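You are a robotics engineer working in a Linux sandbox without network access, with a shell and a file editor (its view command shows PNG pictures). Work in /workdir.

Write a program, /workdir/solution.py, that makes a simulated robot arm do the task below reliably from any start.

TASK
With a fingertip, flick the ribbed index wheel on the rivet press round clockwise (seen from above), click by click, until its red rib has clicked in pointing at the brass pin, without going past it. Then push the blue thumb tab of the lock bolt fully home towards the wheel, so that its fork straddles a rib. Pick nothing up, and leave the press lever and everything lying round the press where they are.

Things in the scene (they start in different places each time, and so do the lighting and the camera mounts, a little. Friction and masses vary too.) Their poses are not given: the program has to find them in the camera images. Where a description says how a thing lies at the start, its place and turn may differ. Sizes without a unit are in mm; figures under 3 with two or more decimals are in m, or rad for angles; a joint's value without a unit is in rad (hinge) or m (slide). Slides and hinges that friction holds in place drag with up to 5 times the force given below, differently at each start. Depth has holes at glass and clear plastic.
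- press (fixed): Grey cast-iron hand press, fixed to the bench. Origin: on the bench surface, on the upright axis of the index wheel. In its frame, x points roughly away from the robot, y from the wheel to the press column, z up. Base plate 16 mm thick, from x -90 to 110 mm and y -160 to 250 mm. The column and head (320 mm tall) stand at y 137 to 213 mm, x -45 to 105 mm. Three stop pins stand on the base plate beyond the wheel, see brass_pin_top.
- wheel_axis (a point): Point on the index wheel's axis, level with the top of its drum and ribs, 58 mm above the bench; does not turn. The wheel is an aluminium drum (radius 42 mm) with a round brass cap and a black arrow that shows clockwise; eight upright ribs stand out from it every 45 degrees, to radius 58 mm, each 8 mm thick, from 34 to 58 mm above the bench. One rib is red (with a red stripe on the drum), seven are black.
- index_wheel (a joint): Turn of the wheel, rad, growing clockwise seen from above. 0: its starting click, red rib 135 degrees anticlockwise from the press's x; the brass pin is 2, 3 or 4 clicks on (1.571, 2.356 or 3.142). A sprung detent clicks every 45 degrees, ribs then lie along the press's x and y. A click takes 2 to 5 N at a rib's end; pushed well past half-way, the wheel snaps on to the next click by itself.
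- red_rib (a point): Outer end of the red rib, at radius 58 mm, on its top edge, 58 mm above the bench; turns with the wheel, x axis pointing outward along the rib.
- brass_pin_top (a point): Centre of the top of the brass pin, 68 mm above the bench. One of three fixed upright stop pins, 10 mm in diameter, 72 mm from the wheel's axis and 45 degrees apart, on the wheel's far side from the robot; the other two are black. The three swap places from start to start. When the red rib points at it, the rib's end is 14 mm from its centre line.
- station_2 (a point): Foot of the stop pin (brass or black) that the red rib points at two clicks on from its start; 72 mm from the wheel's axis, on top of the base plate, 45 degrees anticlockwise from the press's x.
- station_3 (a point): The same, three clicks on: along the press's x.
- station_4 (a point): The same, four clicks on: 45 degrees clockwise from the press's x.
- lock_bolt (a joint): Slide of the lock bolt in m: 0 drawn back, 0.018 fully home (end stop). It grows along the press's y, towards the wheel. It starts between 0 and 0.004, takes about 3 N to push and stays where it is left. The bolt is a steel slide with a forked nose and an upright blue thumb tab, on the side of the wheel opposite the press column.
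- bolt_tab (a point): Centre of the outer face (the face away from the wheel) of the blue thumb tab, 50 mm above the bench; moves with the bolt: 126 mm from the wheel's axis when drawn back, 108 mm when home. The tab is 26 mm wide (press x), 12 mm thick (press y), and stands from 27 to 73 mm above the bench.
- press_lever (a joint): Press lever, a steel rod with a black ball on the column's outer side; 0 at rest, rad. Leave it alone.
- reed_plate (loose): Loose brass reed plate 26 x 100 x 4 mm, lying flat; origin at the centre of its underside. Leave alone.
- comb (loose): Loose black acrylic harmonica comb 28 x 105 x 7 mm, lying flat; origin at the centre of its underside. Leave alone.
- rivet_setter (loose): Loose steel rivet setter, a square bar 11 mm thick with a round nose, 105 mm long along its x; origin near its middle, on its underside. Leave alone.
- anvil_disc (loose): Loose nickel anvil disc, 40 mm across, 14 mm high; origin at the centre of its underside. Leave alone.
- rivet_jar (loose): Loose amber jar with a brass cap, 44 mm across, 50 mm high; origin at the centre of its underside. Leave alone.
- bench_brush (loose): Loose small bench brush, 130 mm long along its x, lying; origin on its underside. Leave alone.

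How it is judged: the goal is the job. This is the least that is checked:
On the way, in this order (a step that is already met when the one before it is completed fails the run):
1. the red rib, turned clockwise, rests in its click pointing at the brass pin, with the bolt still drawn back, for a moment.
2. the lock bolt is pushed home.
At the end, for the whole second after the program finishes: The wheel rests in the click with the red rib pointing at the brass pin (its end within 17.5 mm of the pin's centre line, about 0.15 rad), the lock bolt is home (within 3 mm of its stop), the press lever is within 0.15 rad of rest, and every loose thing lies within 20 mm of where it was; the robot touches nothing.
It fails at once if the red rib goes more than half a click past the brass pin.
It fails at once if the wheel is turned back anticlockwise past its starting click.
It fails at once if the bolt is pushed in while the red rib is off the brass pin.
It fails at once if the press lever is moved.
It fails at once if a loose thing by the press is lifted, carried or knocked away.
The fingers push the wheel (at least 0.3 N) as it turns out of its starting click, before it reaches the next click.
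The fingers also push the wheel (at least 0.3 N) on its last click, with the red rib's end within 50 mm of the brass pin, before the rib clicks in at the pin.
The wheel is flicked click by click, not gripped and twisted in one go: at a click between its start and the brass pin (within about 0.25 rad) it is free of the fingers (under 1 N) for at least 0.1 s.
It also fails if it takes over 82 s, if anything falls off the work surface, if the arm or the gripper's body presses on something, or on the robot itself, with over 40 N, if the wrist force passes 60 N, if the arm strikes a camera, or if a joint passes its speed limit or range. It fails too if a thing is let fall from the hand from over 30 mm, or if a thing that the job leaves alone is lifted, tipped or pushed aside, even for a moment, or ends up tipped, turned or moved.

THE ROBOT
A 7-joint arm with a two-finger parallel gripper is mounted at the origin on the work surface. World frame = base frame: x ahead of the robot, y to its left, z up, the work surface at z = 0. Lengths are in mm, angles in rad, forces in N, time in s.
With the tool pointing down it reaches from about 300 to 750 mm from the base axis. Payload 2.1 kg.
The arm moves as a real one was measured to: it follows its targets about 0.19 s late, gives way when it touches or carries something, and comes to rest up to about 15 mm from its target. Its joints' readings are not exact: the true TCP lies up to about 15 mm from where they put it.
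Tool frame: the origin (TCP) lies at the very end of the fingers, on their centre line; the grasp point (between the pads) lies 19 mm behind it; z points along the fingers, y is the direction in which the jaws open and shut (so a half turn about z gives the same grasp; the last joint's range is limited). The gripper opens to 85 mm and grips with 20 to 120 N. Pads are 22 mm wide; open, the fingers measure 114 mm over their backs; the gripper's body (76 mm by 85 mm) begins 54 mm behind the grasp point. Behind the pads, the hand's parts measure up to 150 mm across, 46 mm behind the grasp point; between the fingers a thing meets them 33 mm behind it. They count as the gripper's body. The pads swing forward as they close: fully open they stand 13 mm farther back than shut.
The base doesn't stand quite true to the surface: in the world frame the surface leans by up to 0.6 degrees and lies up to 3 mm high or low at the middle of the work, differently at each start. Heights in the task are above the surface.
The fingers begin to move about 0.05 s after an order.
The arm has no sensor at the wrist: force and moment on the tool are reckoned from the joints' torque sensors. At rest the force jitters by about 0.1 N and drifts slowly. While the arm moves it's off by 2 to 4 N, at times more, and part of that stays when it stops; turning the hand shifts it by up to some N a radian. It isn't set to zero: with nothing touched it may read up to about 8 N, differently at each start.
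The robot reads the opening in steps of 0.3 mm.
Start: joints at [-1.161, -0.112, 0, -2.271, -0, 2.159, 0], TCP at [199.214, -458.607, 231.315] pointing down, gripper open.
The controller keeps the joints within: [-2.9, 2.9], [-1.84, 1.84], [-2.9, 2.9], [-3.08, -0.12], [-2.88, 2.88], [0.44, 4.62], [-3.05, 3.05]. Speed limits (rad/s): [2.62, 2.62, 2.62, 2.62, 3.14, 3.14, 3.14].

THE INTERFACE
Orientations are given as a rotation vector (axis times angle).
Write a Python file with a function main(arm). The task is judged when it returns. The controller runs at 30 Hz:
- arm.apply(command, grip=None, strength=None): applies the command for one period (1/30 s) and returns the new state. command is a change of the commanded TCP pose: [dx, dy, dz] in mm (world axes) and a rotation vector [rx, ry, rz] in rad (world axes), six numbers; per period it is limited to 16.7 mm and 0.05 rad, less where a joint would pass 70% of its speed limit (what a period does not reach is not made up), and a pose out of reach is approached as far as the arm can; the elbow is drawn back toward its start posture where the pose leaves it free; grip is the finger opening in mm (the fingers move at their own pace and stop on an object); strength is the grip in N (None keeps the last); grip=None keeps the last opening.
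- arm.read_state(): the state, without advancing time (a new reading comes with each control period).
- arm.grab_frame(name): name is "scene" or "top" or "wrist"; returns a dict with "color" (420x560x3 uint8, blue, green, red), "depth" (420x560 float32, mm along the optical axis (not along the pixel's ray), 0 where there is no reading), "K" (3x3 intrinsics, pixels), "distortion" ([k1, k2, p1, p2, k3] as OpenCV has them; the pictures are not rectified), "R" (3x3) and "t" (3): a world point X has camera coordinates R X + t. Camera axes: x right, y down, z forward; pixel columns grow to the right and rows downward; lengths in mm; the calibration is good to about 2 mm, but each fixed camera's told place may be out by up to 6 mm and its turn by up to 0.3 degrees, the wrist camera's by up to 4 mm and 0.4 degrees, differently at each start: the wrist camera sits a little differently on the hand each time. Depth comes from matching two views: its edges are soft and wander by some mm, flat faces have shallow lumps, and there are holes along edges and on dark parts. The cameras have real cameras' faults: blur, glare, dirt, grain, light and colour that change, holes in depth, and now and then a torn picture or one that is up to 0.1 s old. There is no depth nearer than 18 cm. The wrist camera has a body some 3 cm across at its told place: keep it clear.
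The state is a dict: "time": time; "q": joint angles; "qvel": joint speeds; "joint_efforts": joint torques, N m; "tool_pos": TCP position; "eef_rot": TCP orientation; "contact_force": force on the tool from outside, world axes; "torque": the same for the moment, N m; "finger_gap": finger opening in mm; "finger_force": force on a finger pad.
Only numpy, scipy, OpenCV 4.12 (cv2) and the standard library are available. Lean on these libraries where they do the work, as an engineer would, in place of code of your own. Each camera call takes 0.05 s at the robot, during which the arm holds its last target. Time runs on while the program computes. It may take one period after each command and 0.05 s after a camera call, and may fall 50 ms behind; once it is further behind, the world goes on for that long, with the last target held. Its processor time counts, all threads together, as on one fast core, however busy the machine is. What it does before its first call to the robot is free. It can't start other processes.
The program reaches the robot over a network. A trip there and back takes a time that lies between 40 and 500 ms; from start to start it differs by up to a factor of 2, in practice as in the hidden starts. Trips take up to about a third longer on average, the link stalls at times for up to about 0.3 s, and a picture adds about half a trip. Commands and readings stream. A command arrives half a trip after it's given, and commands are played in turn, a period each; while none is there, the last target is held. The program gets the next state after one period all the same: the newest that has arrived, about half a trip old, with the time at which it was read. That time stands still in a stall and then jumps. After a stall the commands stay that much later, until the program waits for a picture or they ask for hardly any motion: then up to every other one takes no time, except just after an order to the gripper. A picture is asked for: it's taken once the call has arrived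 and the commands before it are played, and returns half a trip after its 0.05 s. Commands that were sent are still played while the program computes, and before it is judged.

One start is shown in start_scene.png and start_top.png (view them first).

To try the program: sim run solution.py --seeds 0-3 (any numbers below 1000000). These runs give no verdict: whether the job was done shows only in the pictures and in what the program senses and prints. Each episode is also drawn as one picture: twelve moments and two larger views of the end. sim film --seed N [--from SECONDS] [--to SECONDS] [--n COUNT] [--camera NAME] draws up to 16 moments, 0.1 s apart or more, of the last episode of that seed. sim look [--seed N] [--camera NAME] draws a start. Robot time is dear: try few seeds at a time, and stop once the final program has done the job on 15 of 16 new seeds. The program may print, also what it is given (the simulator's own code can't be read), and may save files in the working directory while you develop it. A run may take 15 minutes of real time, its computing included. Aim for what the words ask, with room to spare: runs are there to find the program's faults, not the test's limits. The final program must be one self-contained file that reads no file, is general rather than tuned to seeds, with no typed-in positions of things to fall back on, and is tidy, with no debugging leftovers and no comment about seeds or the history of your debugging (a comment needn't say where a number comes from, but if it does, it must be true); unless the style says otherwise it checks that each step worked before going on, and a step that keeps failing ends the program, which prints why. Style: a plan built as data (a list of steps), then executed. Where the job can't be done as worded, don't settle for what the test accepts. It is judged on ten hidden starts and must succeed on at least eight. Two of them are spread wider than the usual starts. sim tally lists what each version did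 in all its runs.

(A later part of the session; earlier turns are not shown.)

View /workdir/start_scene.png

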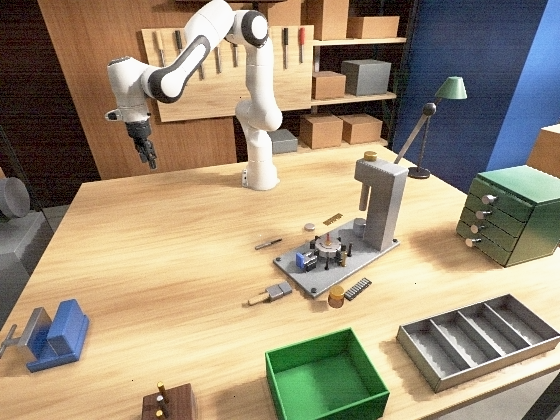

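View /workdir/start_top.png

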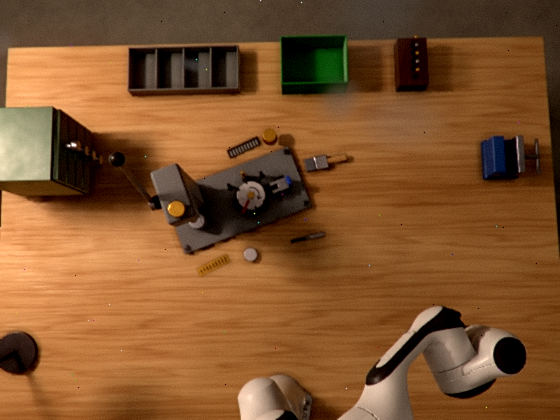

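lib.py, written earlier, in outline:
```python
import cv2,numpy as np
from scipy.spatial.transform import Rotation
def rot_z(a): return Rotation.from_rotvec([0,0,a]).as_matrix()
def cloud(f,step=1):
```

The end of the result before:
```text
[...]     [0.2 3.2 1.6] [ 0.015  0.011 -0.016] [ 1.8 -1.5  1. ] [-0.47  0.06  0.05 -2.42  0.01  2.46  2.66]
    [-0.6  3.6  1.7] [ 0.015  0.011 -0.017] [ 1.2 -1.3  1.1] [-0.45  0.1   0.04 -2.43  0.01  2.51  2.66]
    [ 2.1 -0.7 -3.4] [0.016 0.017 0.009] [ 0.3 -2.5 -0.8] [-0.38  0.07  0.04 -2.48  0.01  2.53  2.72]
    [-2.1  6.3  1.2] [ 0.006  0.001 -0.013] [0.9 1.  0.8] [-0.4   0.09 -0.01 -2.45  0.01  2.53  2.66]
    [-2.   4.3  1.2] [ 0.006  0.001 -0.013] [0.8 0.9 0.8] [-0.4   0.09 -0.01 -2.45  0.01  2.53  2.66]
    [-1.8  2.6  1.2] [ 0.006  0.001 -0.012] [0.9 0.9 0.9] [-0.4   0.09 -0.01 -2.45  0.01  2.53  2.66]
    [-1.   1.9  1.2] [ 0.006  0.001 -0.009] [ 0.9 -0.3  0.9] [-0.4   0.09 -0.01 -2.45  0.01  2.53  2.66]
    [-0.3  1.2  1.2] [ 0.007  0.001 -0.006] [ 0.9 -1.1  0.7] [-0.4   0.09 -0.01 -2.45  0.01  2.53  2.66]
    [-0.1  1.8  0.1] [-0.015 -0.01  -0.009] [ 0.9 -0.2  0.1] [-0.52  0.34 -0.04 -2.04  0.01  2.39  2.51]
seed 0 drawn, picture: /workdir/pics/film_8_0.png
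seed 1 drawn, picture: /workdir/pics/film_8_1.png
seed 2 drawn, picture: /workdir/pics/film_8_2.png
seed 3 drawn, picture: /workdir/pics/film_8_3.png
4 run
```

```bash
cd /workdir; python3 -c "
import cv2,numpy as np,pickle,glob
fs=sorted(glob.glob('data/e*.pk'));print(fs)
D=[pickle.load(open(f,'rb')) for f in fs]
cv2.imwrite('m.png',np.vstack([np.hstack([d['fr'][i][0]['color'] for i in (0,2,5)]) for d in D]))
from lib import *
def zi(f):
    z=np.zeros((420,560));z[f['depth']>0]=cloud(f)[:,2]
    z=cv2.applyColorMap(np.clip(z*3+10,0,255).astype('u1'),cv2.COLORMAP_TURBO); z[f['depth']==0]=0;return z
cv2.imwrite('m2.png',np.vstack([np.hstack([zi(d['fr'][i][0]) for i in (0,1,2)]) for d in D]))
"
```

View /workdir/m.png

View /workdir/m2.png

View /workdir/pics/film_8_1.png

```text
['data/e467_-172.pk', 'data/e497_-172.pk', 'data/e587_-172.pk', 'data/e607_77.pk']
```

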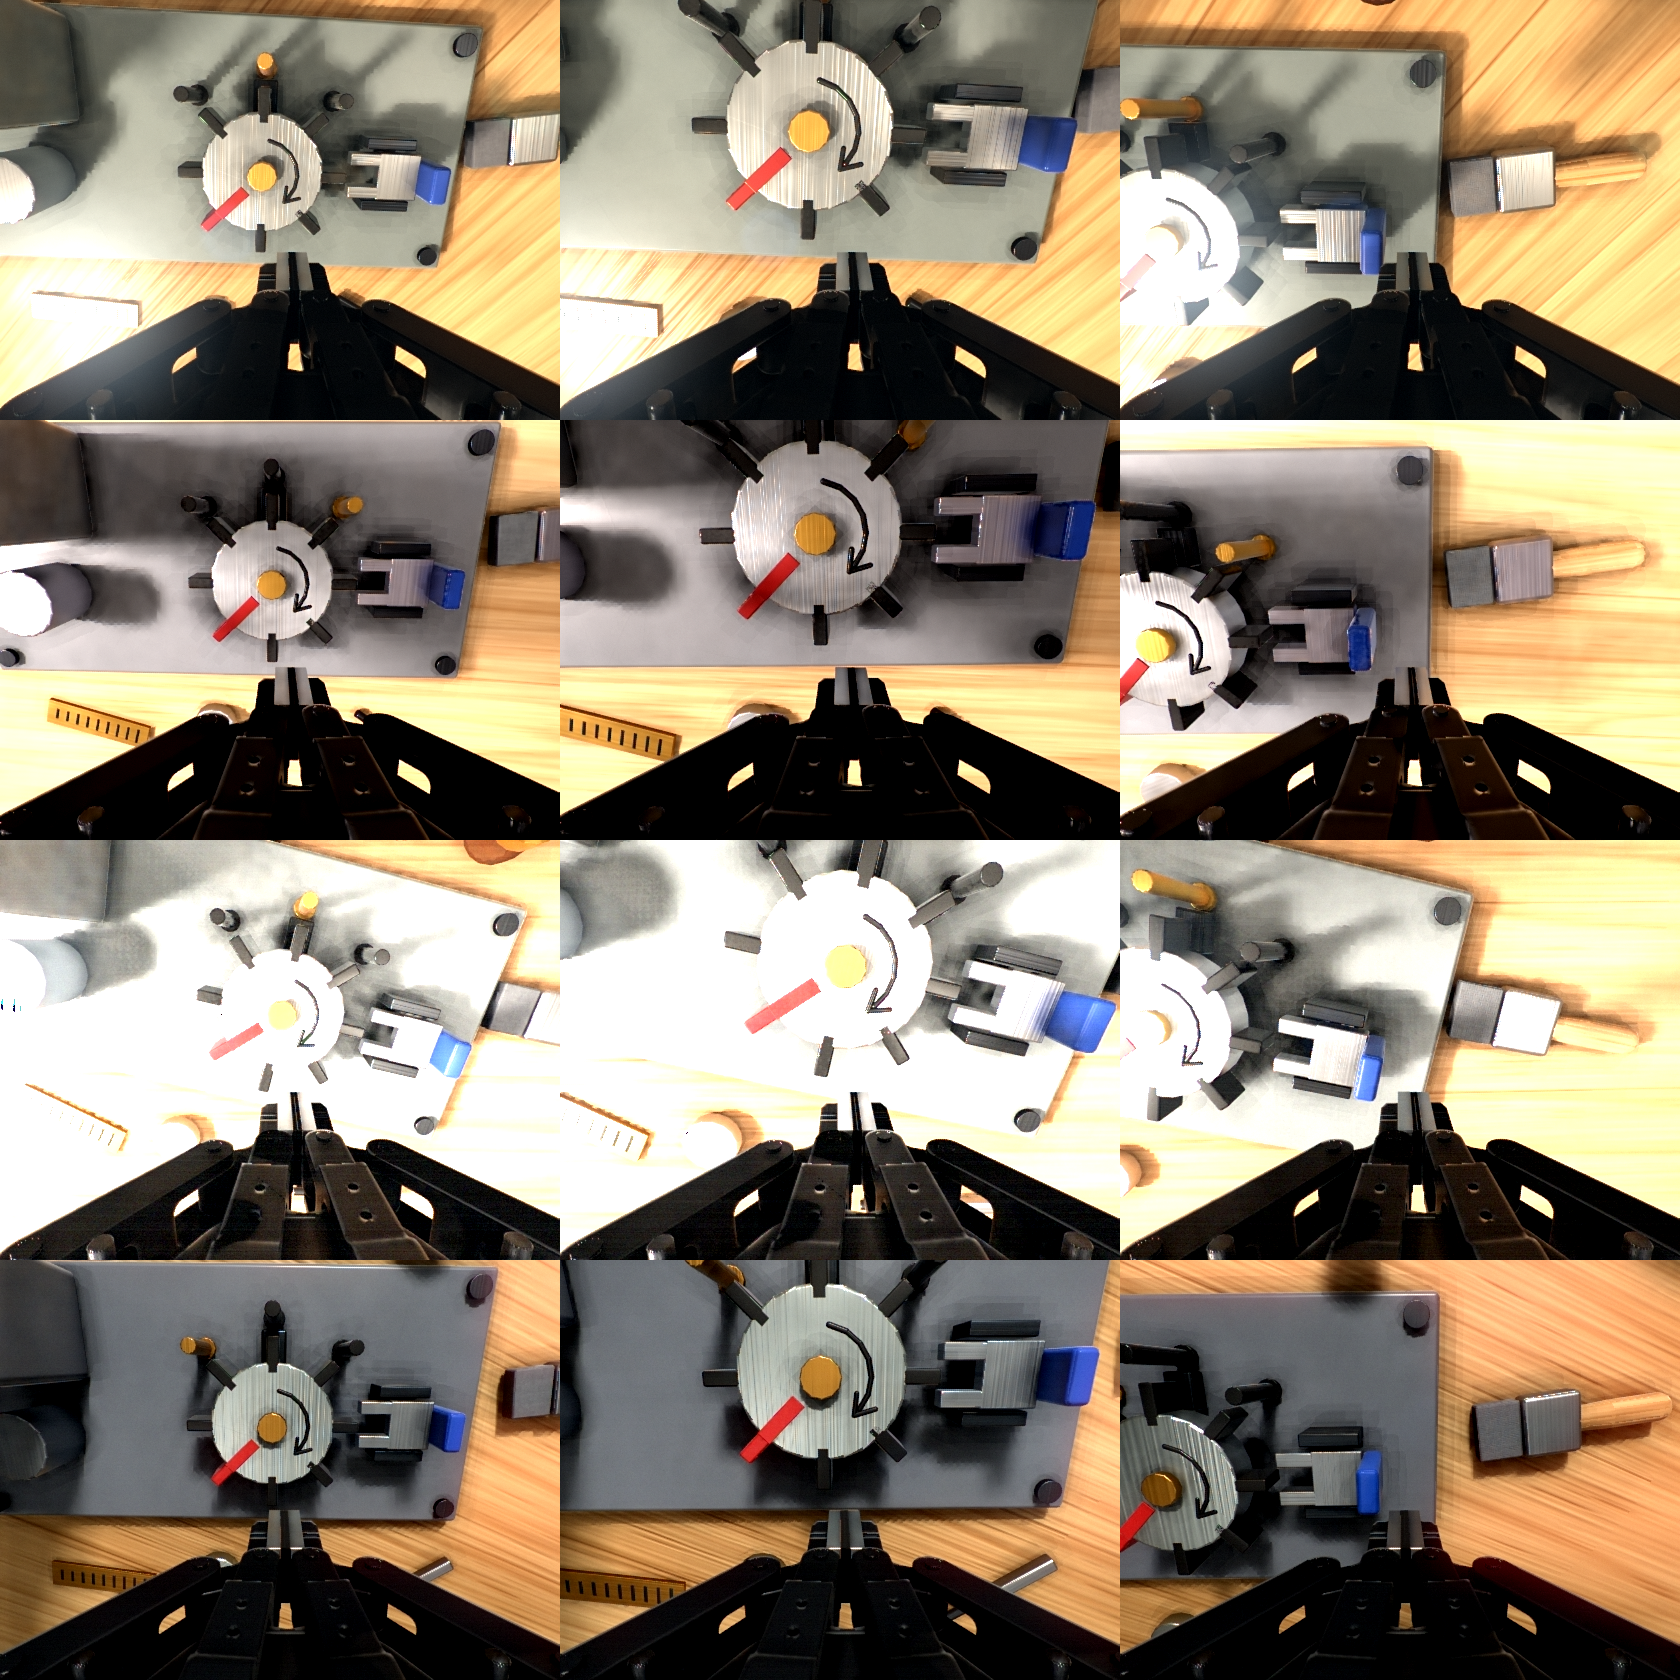

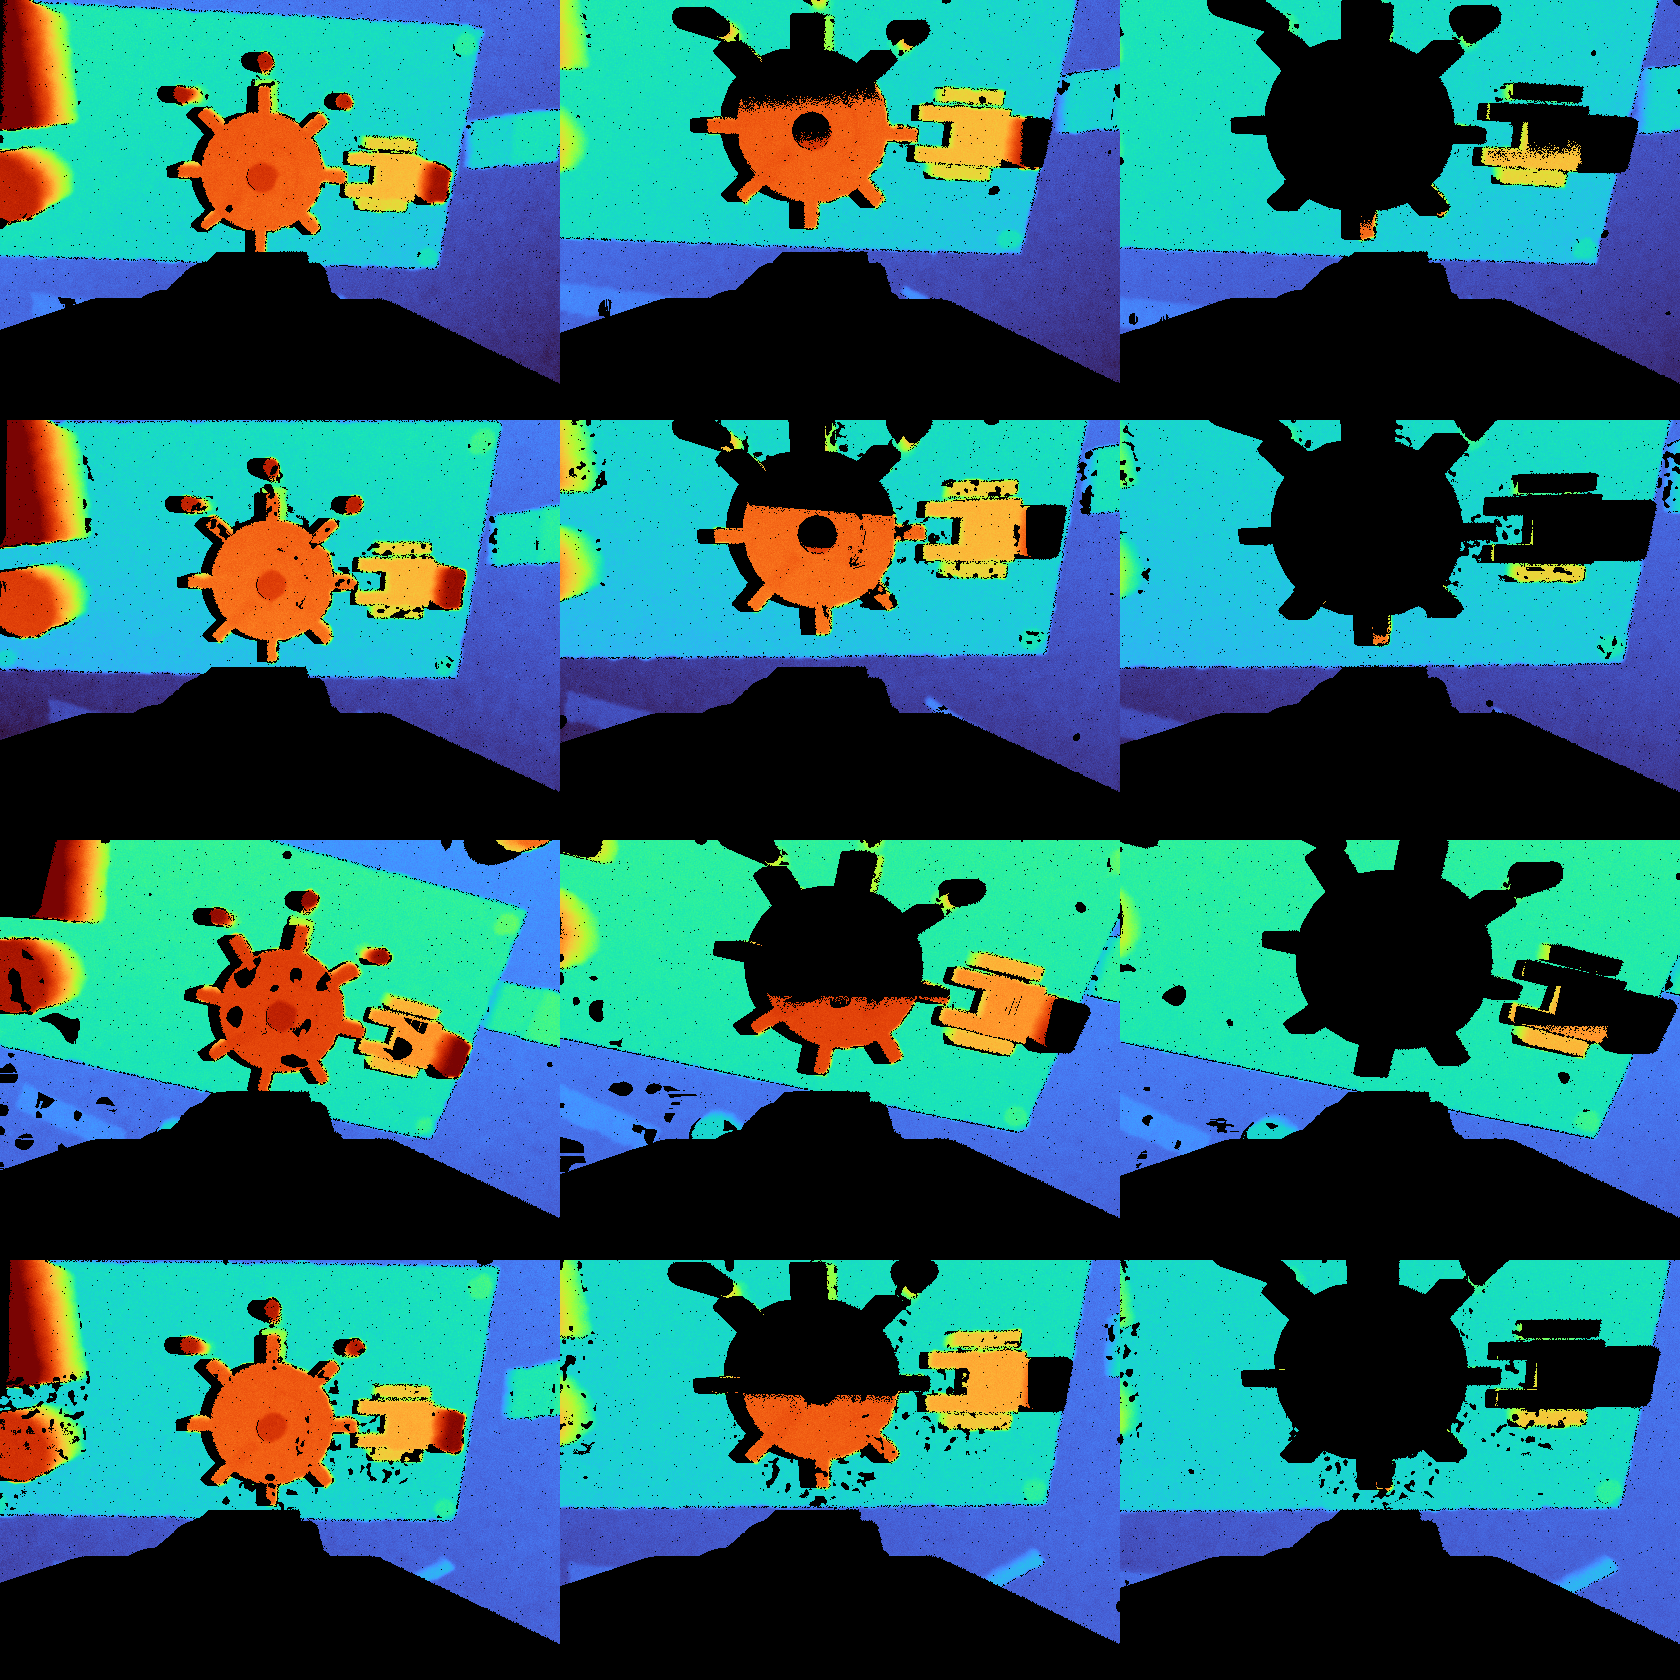

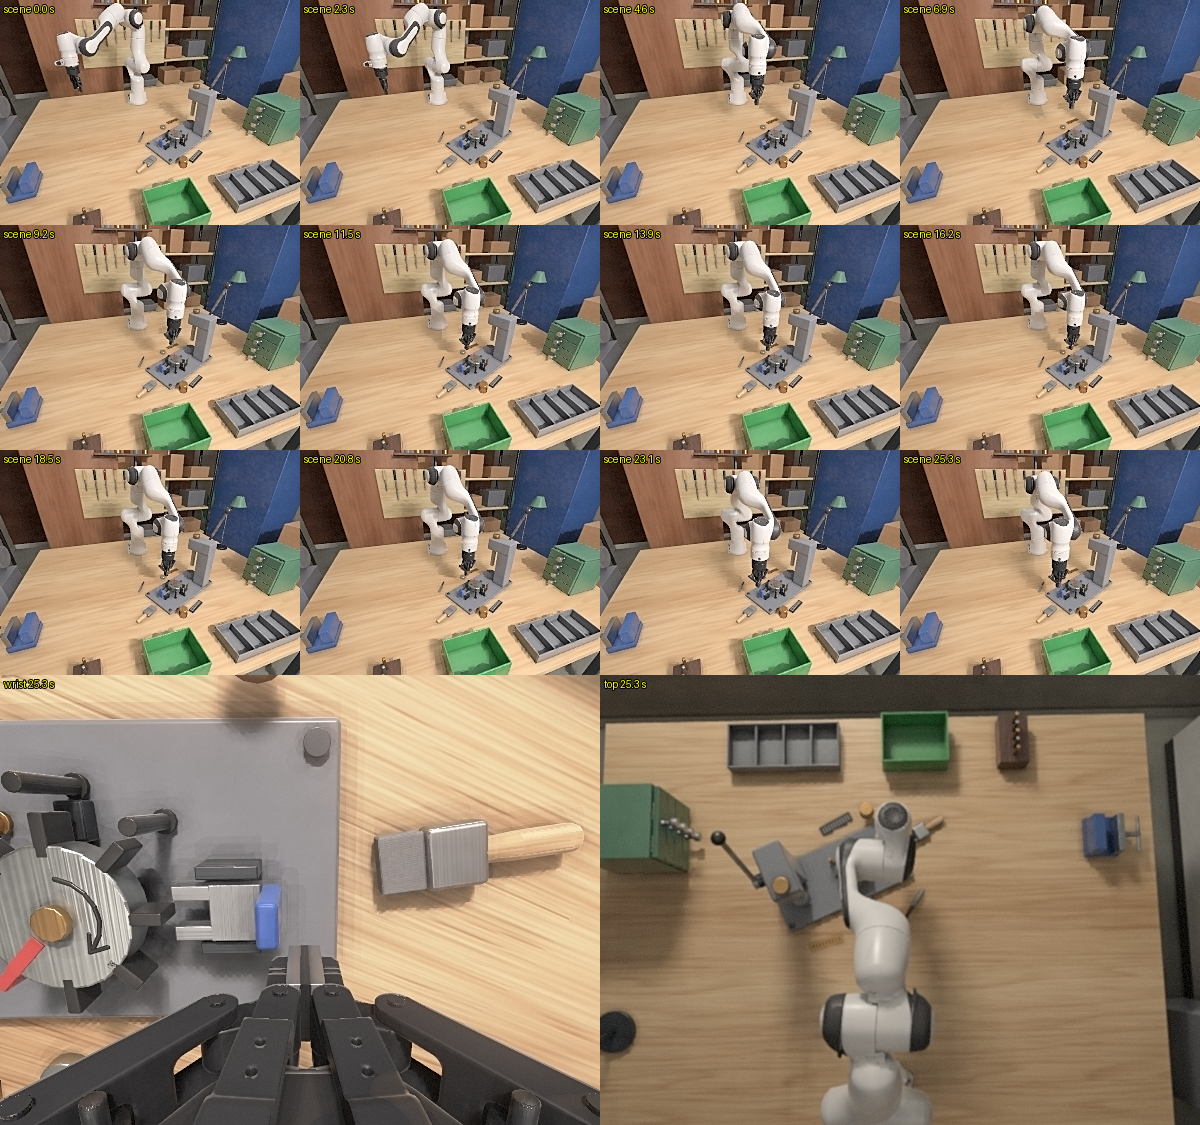

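```bash
cd /workdir; cat > kin.py <<'E'
import numpy as np,pickle,glob,cv2
from lib import *
from scipy.optimize import least_squares
DH=[(0,333,0),(0,0,-90),(0,316,90),(82.5,0,90),(-82.5,384,-90),(0,0,90),(88,0,90)]
def fk(q):
    T=np.eye(4);out=[]
    for (a,d,al),t in zip(DH,q):
        A=np.eye(4);Rx=Rotation.from_rotvec([np.radians(al),0,0]).as_matrix();A[:3,:3]=Rx@rot_z(t);A[:3,3]=np.array([a,0,0])+Rx@[0,0,d];T=T@A;out.append(T)
    return out
if __name__=='__main__':
    d=pickle.load(open('data/c0.pk','rb'));s=d['s'];T=fk(s['q'])
    print(np.linalg.inv(T[6])@np.r_[s['tool_pos'],1],T[6][:3,:3].T@Rotation.from_rotvec(s['eef_rot']).as_matrix())
    im=np.zeros((900,1800,3),'u1')
    for k in range(4):
        d=pickle.load(open(f'data/c{k}.pk','rb'))
        for n,col in(('top',(0,255,0)),('scene',(0,128,255))):
            P=(cloud(d[n])-T[4][:3,3])@T[4][:3,:3];P=P[(abs(P)<[200,200,330]).all(1)]
            for p in P:
                im[int(600+p[2]*1.5)%900,int(450+p[1]*2)]=col
                if abs(p[2])<60: im[int(450+p[0]*2),int(1350+p[1]*2)]=col
    for g in range(-150,151,50):
        for o in(450,1350): cv2.line(im,(o+2*g,0),(o+2*g,900),(90,90,90))
    cv2.line(im,(0,600),(900,600),(90,90,90))
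    cv2.imwrite('m.png',im)
E
python3 kin.py
cat > fit.py <<'E'
from lib import *
import pickle,glob,time
from scipy.optimize import least_squares
def sdf(xy,th):
    r=np.hypot(*xy.T);a=(np.arctan2(xy[:,1],xy[:,0])-th+np.pi/8)%(np.pi/4)-np.pi/8
    return np.minimum(r-42,np.maximum(r*np.cos(a)-58,abs(r*np.sin(a))-4))
def fit(f,R,o):
    P=(cloud(f)-o)@R; eye=(-f['R'].T@f['t']-o)@R
    m=(abs(P[:,0]-10)<85)&(abs(P[:,1])<130)&(abs(P[:,2]-16)<14); Q=P[m][::10]; A=np.c_[Q[:,:2],np.ones(len(Q))]
    c=least_squares(lambda c:A@c-Q[:,2],[0,0,np.median(Q[:,2])],loss='cauchy').x
    t=Rotation.from_rotvec([c[1],-c[0],0]).as_matrix(); sh=np.array([0,0,c[2]-16])
    P=(P-sh)@t;eye=(eye-sh)@t;o=o+R@sh;R=R@t
    xy=eye[:2]+(P[:,:2]-eye[:2])*((58-eye[2])/(P[:,2]-eye[2]))[:,None]
    top=(P[:,2]>53)&(P[:,2]<65); cen=np.zeros(2)
    for i in range(5): cen=xy[top&(np.hypot(*(xy-cen).T)<60)].mean(0)
    r=np.hypot(*(xy-cen).T); dz=np.median(P[top&(r>15)&(r<38),2]); cap=np.median(P[r<6,2])
    z=(xy-cen)@[1,1j]; th=np.angle(np.sum(np.exp(8j*np.angle(z[top&(r>47)&(r<58)]))))/8
    m=(r>34)&(r<66); lab=np.where(P[m,2]>53,-1,1)
    s=least_squares(lambda p:np.tanh(sdf(xy[m]-p[:2],p[2]))-lab,[*cen,th],x_scale=[1,1,.02])
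    tab=P[(P[:,2]>70)&(P[:,2]<77)&(P[:,1]<-80)&(abs(P[:,0])<40)]
    if len(tab): tab=np.percentile((tab[:,:2]-s.x[:2])@rot_z(s.x[2])[:2,:2],[3,97],axis=0).T.ravel()
    print(np.round(o+R@[*s.x[:2],58],1),'th',np.degrees(s.x[2]).round(1),'n',np.degrees(R[:2,2]).round(2),'top',dz.round(1),cap.round(1),'bad',np.mean(abs(s.fun)>1).round(3),np.round(tab,1))
    return o+R@[*s.x[:2],58],R
for fn in sorted(glob.glob('data/e*.pk')):
    d=pickle.load(open(fn,'rb'));yaw,c,z0=d['coarse'];print(fn,z0)
    w,R=fit(d['fr'][0][0],rot_z(yaw),np.r_[c,0])
    for f,s in d['fr']:
        im=f['color'].astype('f4');b,g,r=cv2.split(im)
        m=((g-b)>.3*g)&((r-b)>40)&(g>.5*r)
        u=cv2.projectPoints((w+[0,0,4])[None],cv2.Rodrigues(f['R'])[0],f['t'],f['K'],f['distortion'])[0].ravel()
        V,U=np.mgrid[:420,:560];m&=np.hypot(U-u[0],V-u[1])<35
        if m.sum()<50: continue
        n=cv2.undistortPoints(np.array([[[U[m].mean(),V[m].mean()]]]),f['K'],f['distortion']).ravel()
        e=-f['R'].T@f['t'];ray=f['R'].T@[*n,1];p=e+ray*(w[2]+4-e[2])/ray[2]
        h=f['depth']==0;top=235+np.argmax(h[235:270,280:300].mean(1)>.8); rt=290+np.argmin(h[top+2:top+7,290:330].mean(0)>.5)
        print('   cap',np.round((p-w)@R,1),'tip',top,rt)
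E
python3 fit.py
```

View /workdir/m.png

```text
[ 9.94759830e-14 -8.52651283e-13  2.80400000e+02  1.00000000e+00] [[ 1.00000000e+00  8.24328082e-17 -2.95235303e-16]
 [-7.01222498e-17  1.00000000e+00 -2.52767864e-15]
 [ 2.51418903e-16  2.61922782e-15  1.00000000e+00]]
data/e467_-172.pk 4.790432585823146
[ 467.2 -177.8   64.7] th -1.9 n [-1.26  0.4 ] top 57.8 63.6 bad 0.022 [  -9.3   10.3 -122.1 -112. ]
   cap [-0.2 -1.3  4. ] tip 252 308
   cap [-1.6 -0.3  4. ] tip 252 308
   cap [-1.9 -0.4  4. ] tip 252 308
   cap [-1.6  0.8  4. ] tip 252 308
   cap [-1.9 -0.2  4. ] tip 252 308
data/e497_-172.pk 1.315726942719397
[ 509.9 -175.2   63. ] th 0.0 n [-1.7   0.33] top 58.0 64.0 bad 0.021 [ -10.5   11.3 -121.7 -111.7]
   cap [-0.5 -1.1  4. ] tip 247 307
   cap [-1.1 -0.1  4. ] tip 247 307
   cap [-1.2  0.2  4. ] tip 247 307
   cap [-0.1  0.6  4. ] tip 247 307
   cap [-1.2  0.3  4. ] tip 247 307
   cap [-3.9 -4.2  4.1] tip 247 307
data/e587_-172.pk 8.005797402147614
[ 588.2 -180.3   68.5] th -0.4 n [-1.2   0.03] top 57.9 63.8 bad 0.022 [ -10.2   11.6 -123.  -113.6]
   cap [ 2.  -1.1  4. ] tip 252 310
   cap [-0.4 -0.9  4. ] tip 252 310
   cap [-0.9 -0.8  4. ] tip 252 309
   cap [0.5 0.4 4. ] tip 252 309
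   cap [-0.8 -0.6  4. ] tip 252 310
   cap [ -0.3 -11.9   4.1] tip 252 310
data/e607_77.pk 9.578433682661286
[619.2  71.2  64.7] th 0.0 n [-0.84  0.06] top 58.1 64.0 bad 0.025 [ -10.3   11.5 -121.6 -111.9]
   cap [-0.7 -1.3  4. ] tip 250 300
   cap [-1.1 -0.4  4. ] tip 250 301
   cap [-1.2 -0.2  4. ] tip 250 300
   cap [-0.3  0.1  4. ] tip 250 300
   cap [-1.1 -0.   4. ] tip 250 301
   cap [-3.8 -4.   4. ] tip 250 300
```

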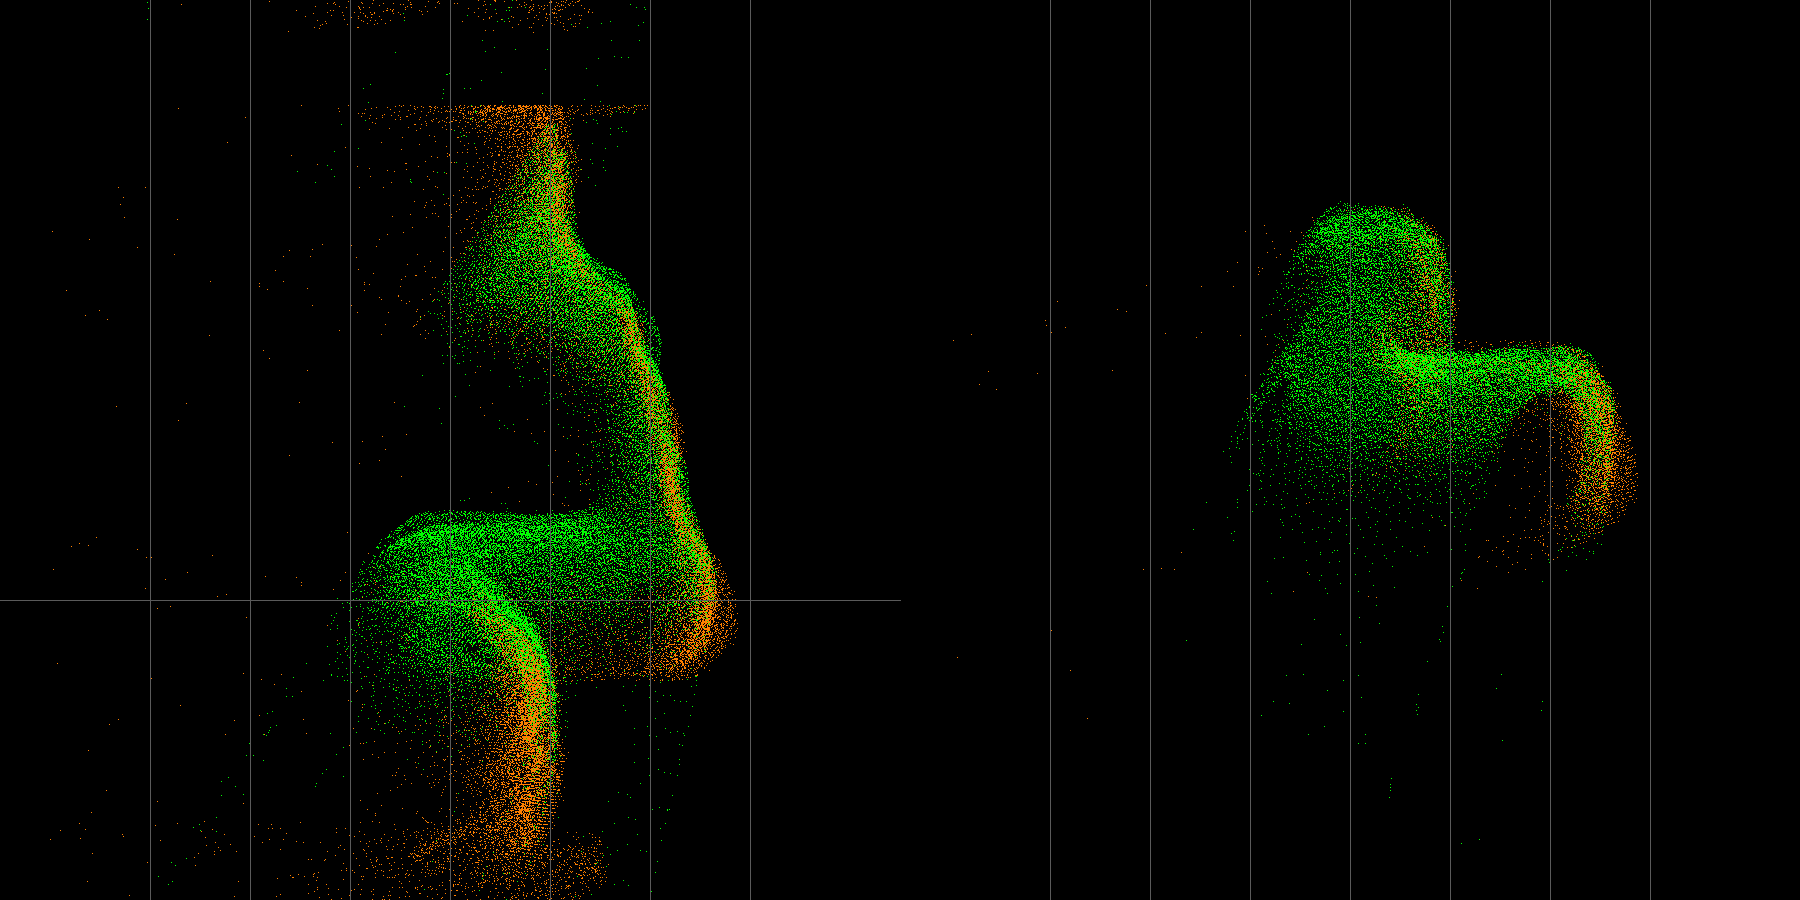

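```bash
cd /workdir; cat > clr.py <<'E'
from kin import *
def ik(p,R,q0):
    def r(q):
        T=fk(q)[6];return np.r_[T[:3,3]+T[:3,2]*280.4-p,300*Rotation.from_matrix(T[:3,:3]@R.T).as_rotvec(),q[2]*50]
    return least_squares(r,q0).x
a=np.linspace(0,6.28,24)
L5=np.array([[53*np.cos(t),y,53*np.sin(t)+z] for t in a for y,z in((130,0),(90,0),(40,0),(-50,0),(115,-80),(100,-160))])
L7=np.array([[50*np.cos(t),50*np.sin(t),z] for t in a for z in(-50,0,50,100,150)]+[[0,75,202],[0,-75,202],[-85,5,137]])
def dist(P): return np.linalg.norm(np.maximum(0,np.maximum([-45,137,0]-P,P-[105,213,335])),axis=1).min()
for lx,ly in((0,0),(15,0),(10,10),(0,10),(12,6)):
  print('lean',lx,ly)
  for rad in(430,680):
    row=[]
    for rel in(-45,-30,0,15,30,40,50):
        Y=rot_z(np.radians(rel));lean=Rotation.from_rotvec(np.radians([ly,-lx,0])).as_matrix()
        R=Y@lean@np.diag([-1,1,-1.]);p=np.array([rad,0,0])+Y@[-52,26,45]-R@[0,49,-13]
        q=ik(p,R,[0,.1,0,-2.3,0,2.4,2.8 if rel>=0 else -2.8]);T=fk(q)
        f=lambda L,T:(L@T[:3,:3].T+T[:3,3]-[rad,0,0])@Y
        row.append(f"{rel}: {dist(f(L5,T[4])):.0f}/{dist(f(L7,T[6])):.0f} q4 {q[3]:.2f} q7 {q[6]:.2f}")
    print(rad,' | '.join(row))
E
python3 clr.py; python3 -c "
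import cv2,numpy as np,pickle
rows=[]
for k in range(4):
    f=pickle.load(open(f'data/c{k}.pk','rb'))['wrist'];c=f['color'].copy();h=c.copy();h[f['depth']==0]=h[f['depth']==0]//2+np.array([0,90,0],'u1')
    rows.append(cv2.resize(h[235:335,90:490],None,fx=4,fy=4,interpolation=cv2.INTER_NEAREST))
cv2.imwrite('m.png',np.vstack(rows))"
```

View /workdir/m.png

```text
lean 0 0
430 -45: 159/85 q4 -2.80 q7 -2.30 | -30: 123/85 q4 -2.81 q7 -2.60 | 0: 44/85 q4 -2.79 q7 3.08 | 15: 23/85 q4 -2.77 q7 2.79 | 30: 5/85 q4 -2.73 q7 2.50 | 40: 0/85 q4 -2.70 q7 2.32 | 50: 0/85 q4 -2.67 q7 2.14
680 -45: 157/85 q4 -1.92 q7 -2.32 | -30: 122/85 q4 -1.94 q7 -2.61 | 0: 47/85 q4 -1.91 q7 3.10 | 15: 24/85 q4 -1.88 q7 2.82 | 30: 9/85 q4 -1.83 q7 2.55 | 40: 0/85 q4 -1.79 q7 2.37 | 50: 0/85 q4 -1.74 q7 2.19
lean 15 0
430 -45: 187/88 q4 -2.83 q7 -1.39 | -30: 198/88 q4 -2.85 q7 -1.58 | 0: 169/88 q4 -2.94 q7 3.58 | 15: 0/88 q4 -2.82 q7 1.79 | 30: 18/88 q4 -2.79 q7 1.58 | 40: 29/88 q4 -2.75 q7 1.46 | 50: 32/88 q4 -2.71 q7 1.35
680 -45: 213/88 q4 -2.07 q7 -1.89 | -30: 207/88 q4 -2.14 q7 -2.23 | 0: 103/88 q4 -2.17 q7 3.07 | 15: 45/88 q4 -2.12 q7 2.57 | 30: 15/88 q4 -2.03 q7 2.18 | 40: 0/88 q4 -1.97 q7 1.98 | 50: 0/88 q4 -1.89 q7 1.80
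lean 10 10
430 -45: 194/98 q4 -2.96 q7 -2.53 | -30: 249/99 q4 -2.88 q7 -1.83 | 0: 28/98 q4 -2.81 q7 2.16 | 15: 26/98 q4 -2.77 q7 2.00 | 30: 38/98 q4 -2.70 q7 1.84 | 40: 48/98 q4 -2.64 q7 1.73 | 50: 59/98 q4 -2.59 q7 1.63
680 -45: 221/98 q4 -2.15 q7 -2.30 | -30: 157/98 q4 -2.15 q7 -2.81 | 0: 72/98 q4 -2.05 q7 2.70 | 15: 50/98 q4 -1.96 q7 2.42 | 30: 29/98 q4 -1.85 q7 2.18 | 40: 24/98 q4 -1.76 q7 2.04 | 50: 14/98 q4 -1.67 q7 1.90
lean 0 10
430 -45: 112/97 q4 -2.84 q7 -2.92 | -30: 81/97 q4 -2.83 q7 -3.21 | 0: 45/97 q4 -2.75 q7 2.61 | 15: 25/97 q4 -2.69 q7 2.41 | 30: 17/97 q4 -2.63 q7 2.21 | 40: 21/97 q4 -2.58 q7 2.09 | 50: 28/97 q4 -2.54 q7 1.97
680 -45: 157/97 q4 -2.04 q7 -2.57 | -30: 116/97 q4 -2.01 q7 -2.89 | 0: 65/97 q4 -1.89 q7 2.85 | 15: 46/97 q4 -1.80 q7 2.61 | 30: 22/97 q4 -1.70 q7 2.38 | 40: 17/97 q4 -1.62 q7 2.23 | 50: 2/97 q4 -1.55 q7 2.09
lean 12 6
430 -45: 213/94 q4 -2.85 q7 -1.39 | -30: 126/95 q4 -2.94 q7 -3.04 | 0: 21/94 q4 -2.84 q7 2.17 | 15: 9/94 q4 -2.80 q7 1.96 | 30: 25/94 q4 -2.75 q7 1.77 | 40: 37/94 q4 -2.70 q7 1.66 | 50: 50/94 q4 -2.64 q7 1.55
680 -45: 227/94 q4 -2.12 q7 -2.08 | -30: 188/94 q4 -2.16 q7 -2.55 | 0: 73/94 q4 -2.10 q7 2.80 | 15: 46/94 q4 -2.03 q7 2.46 | 30: 22/94 q4 -1.93 q7 2.18 | 40: 8/94 q4 -1.85 q7 2.02 | 50: 9/94 q4 -1.76 q7 1.87
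```

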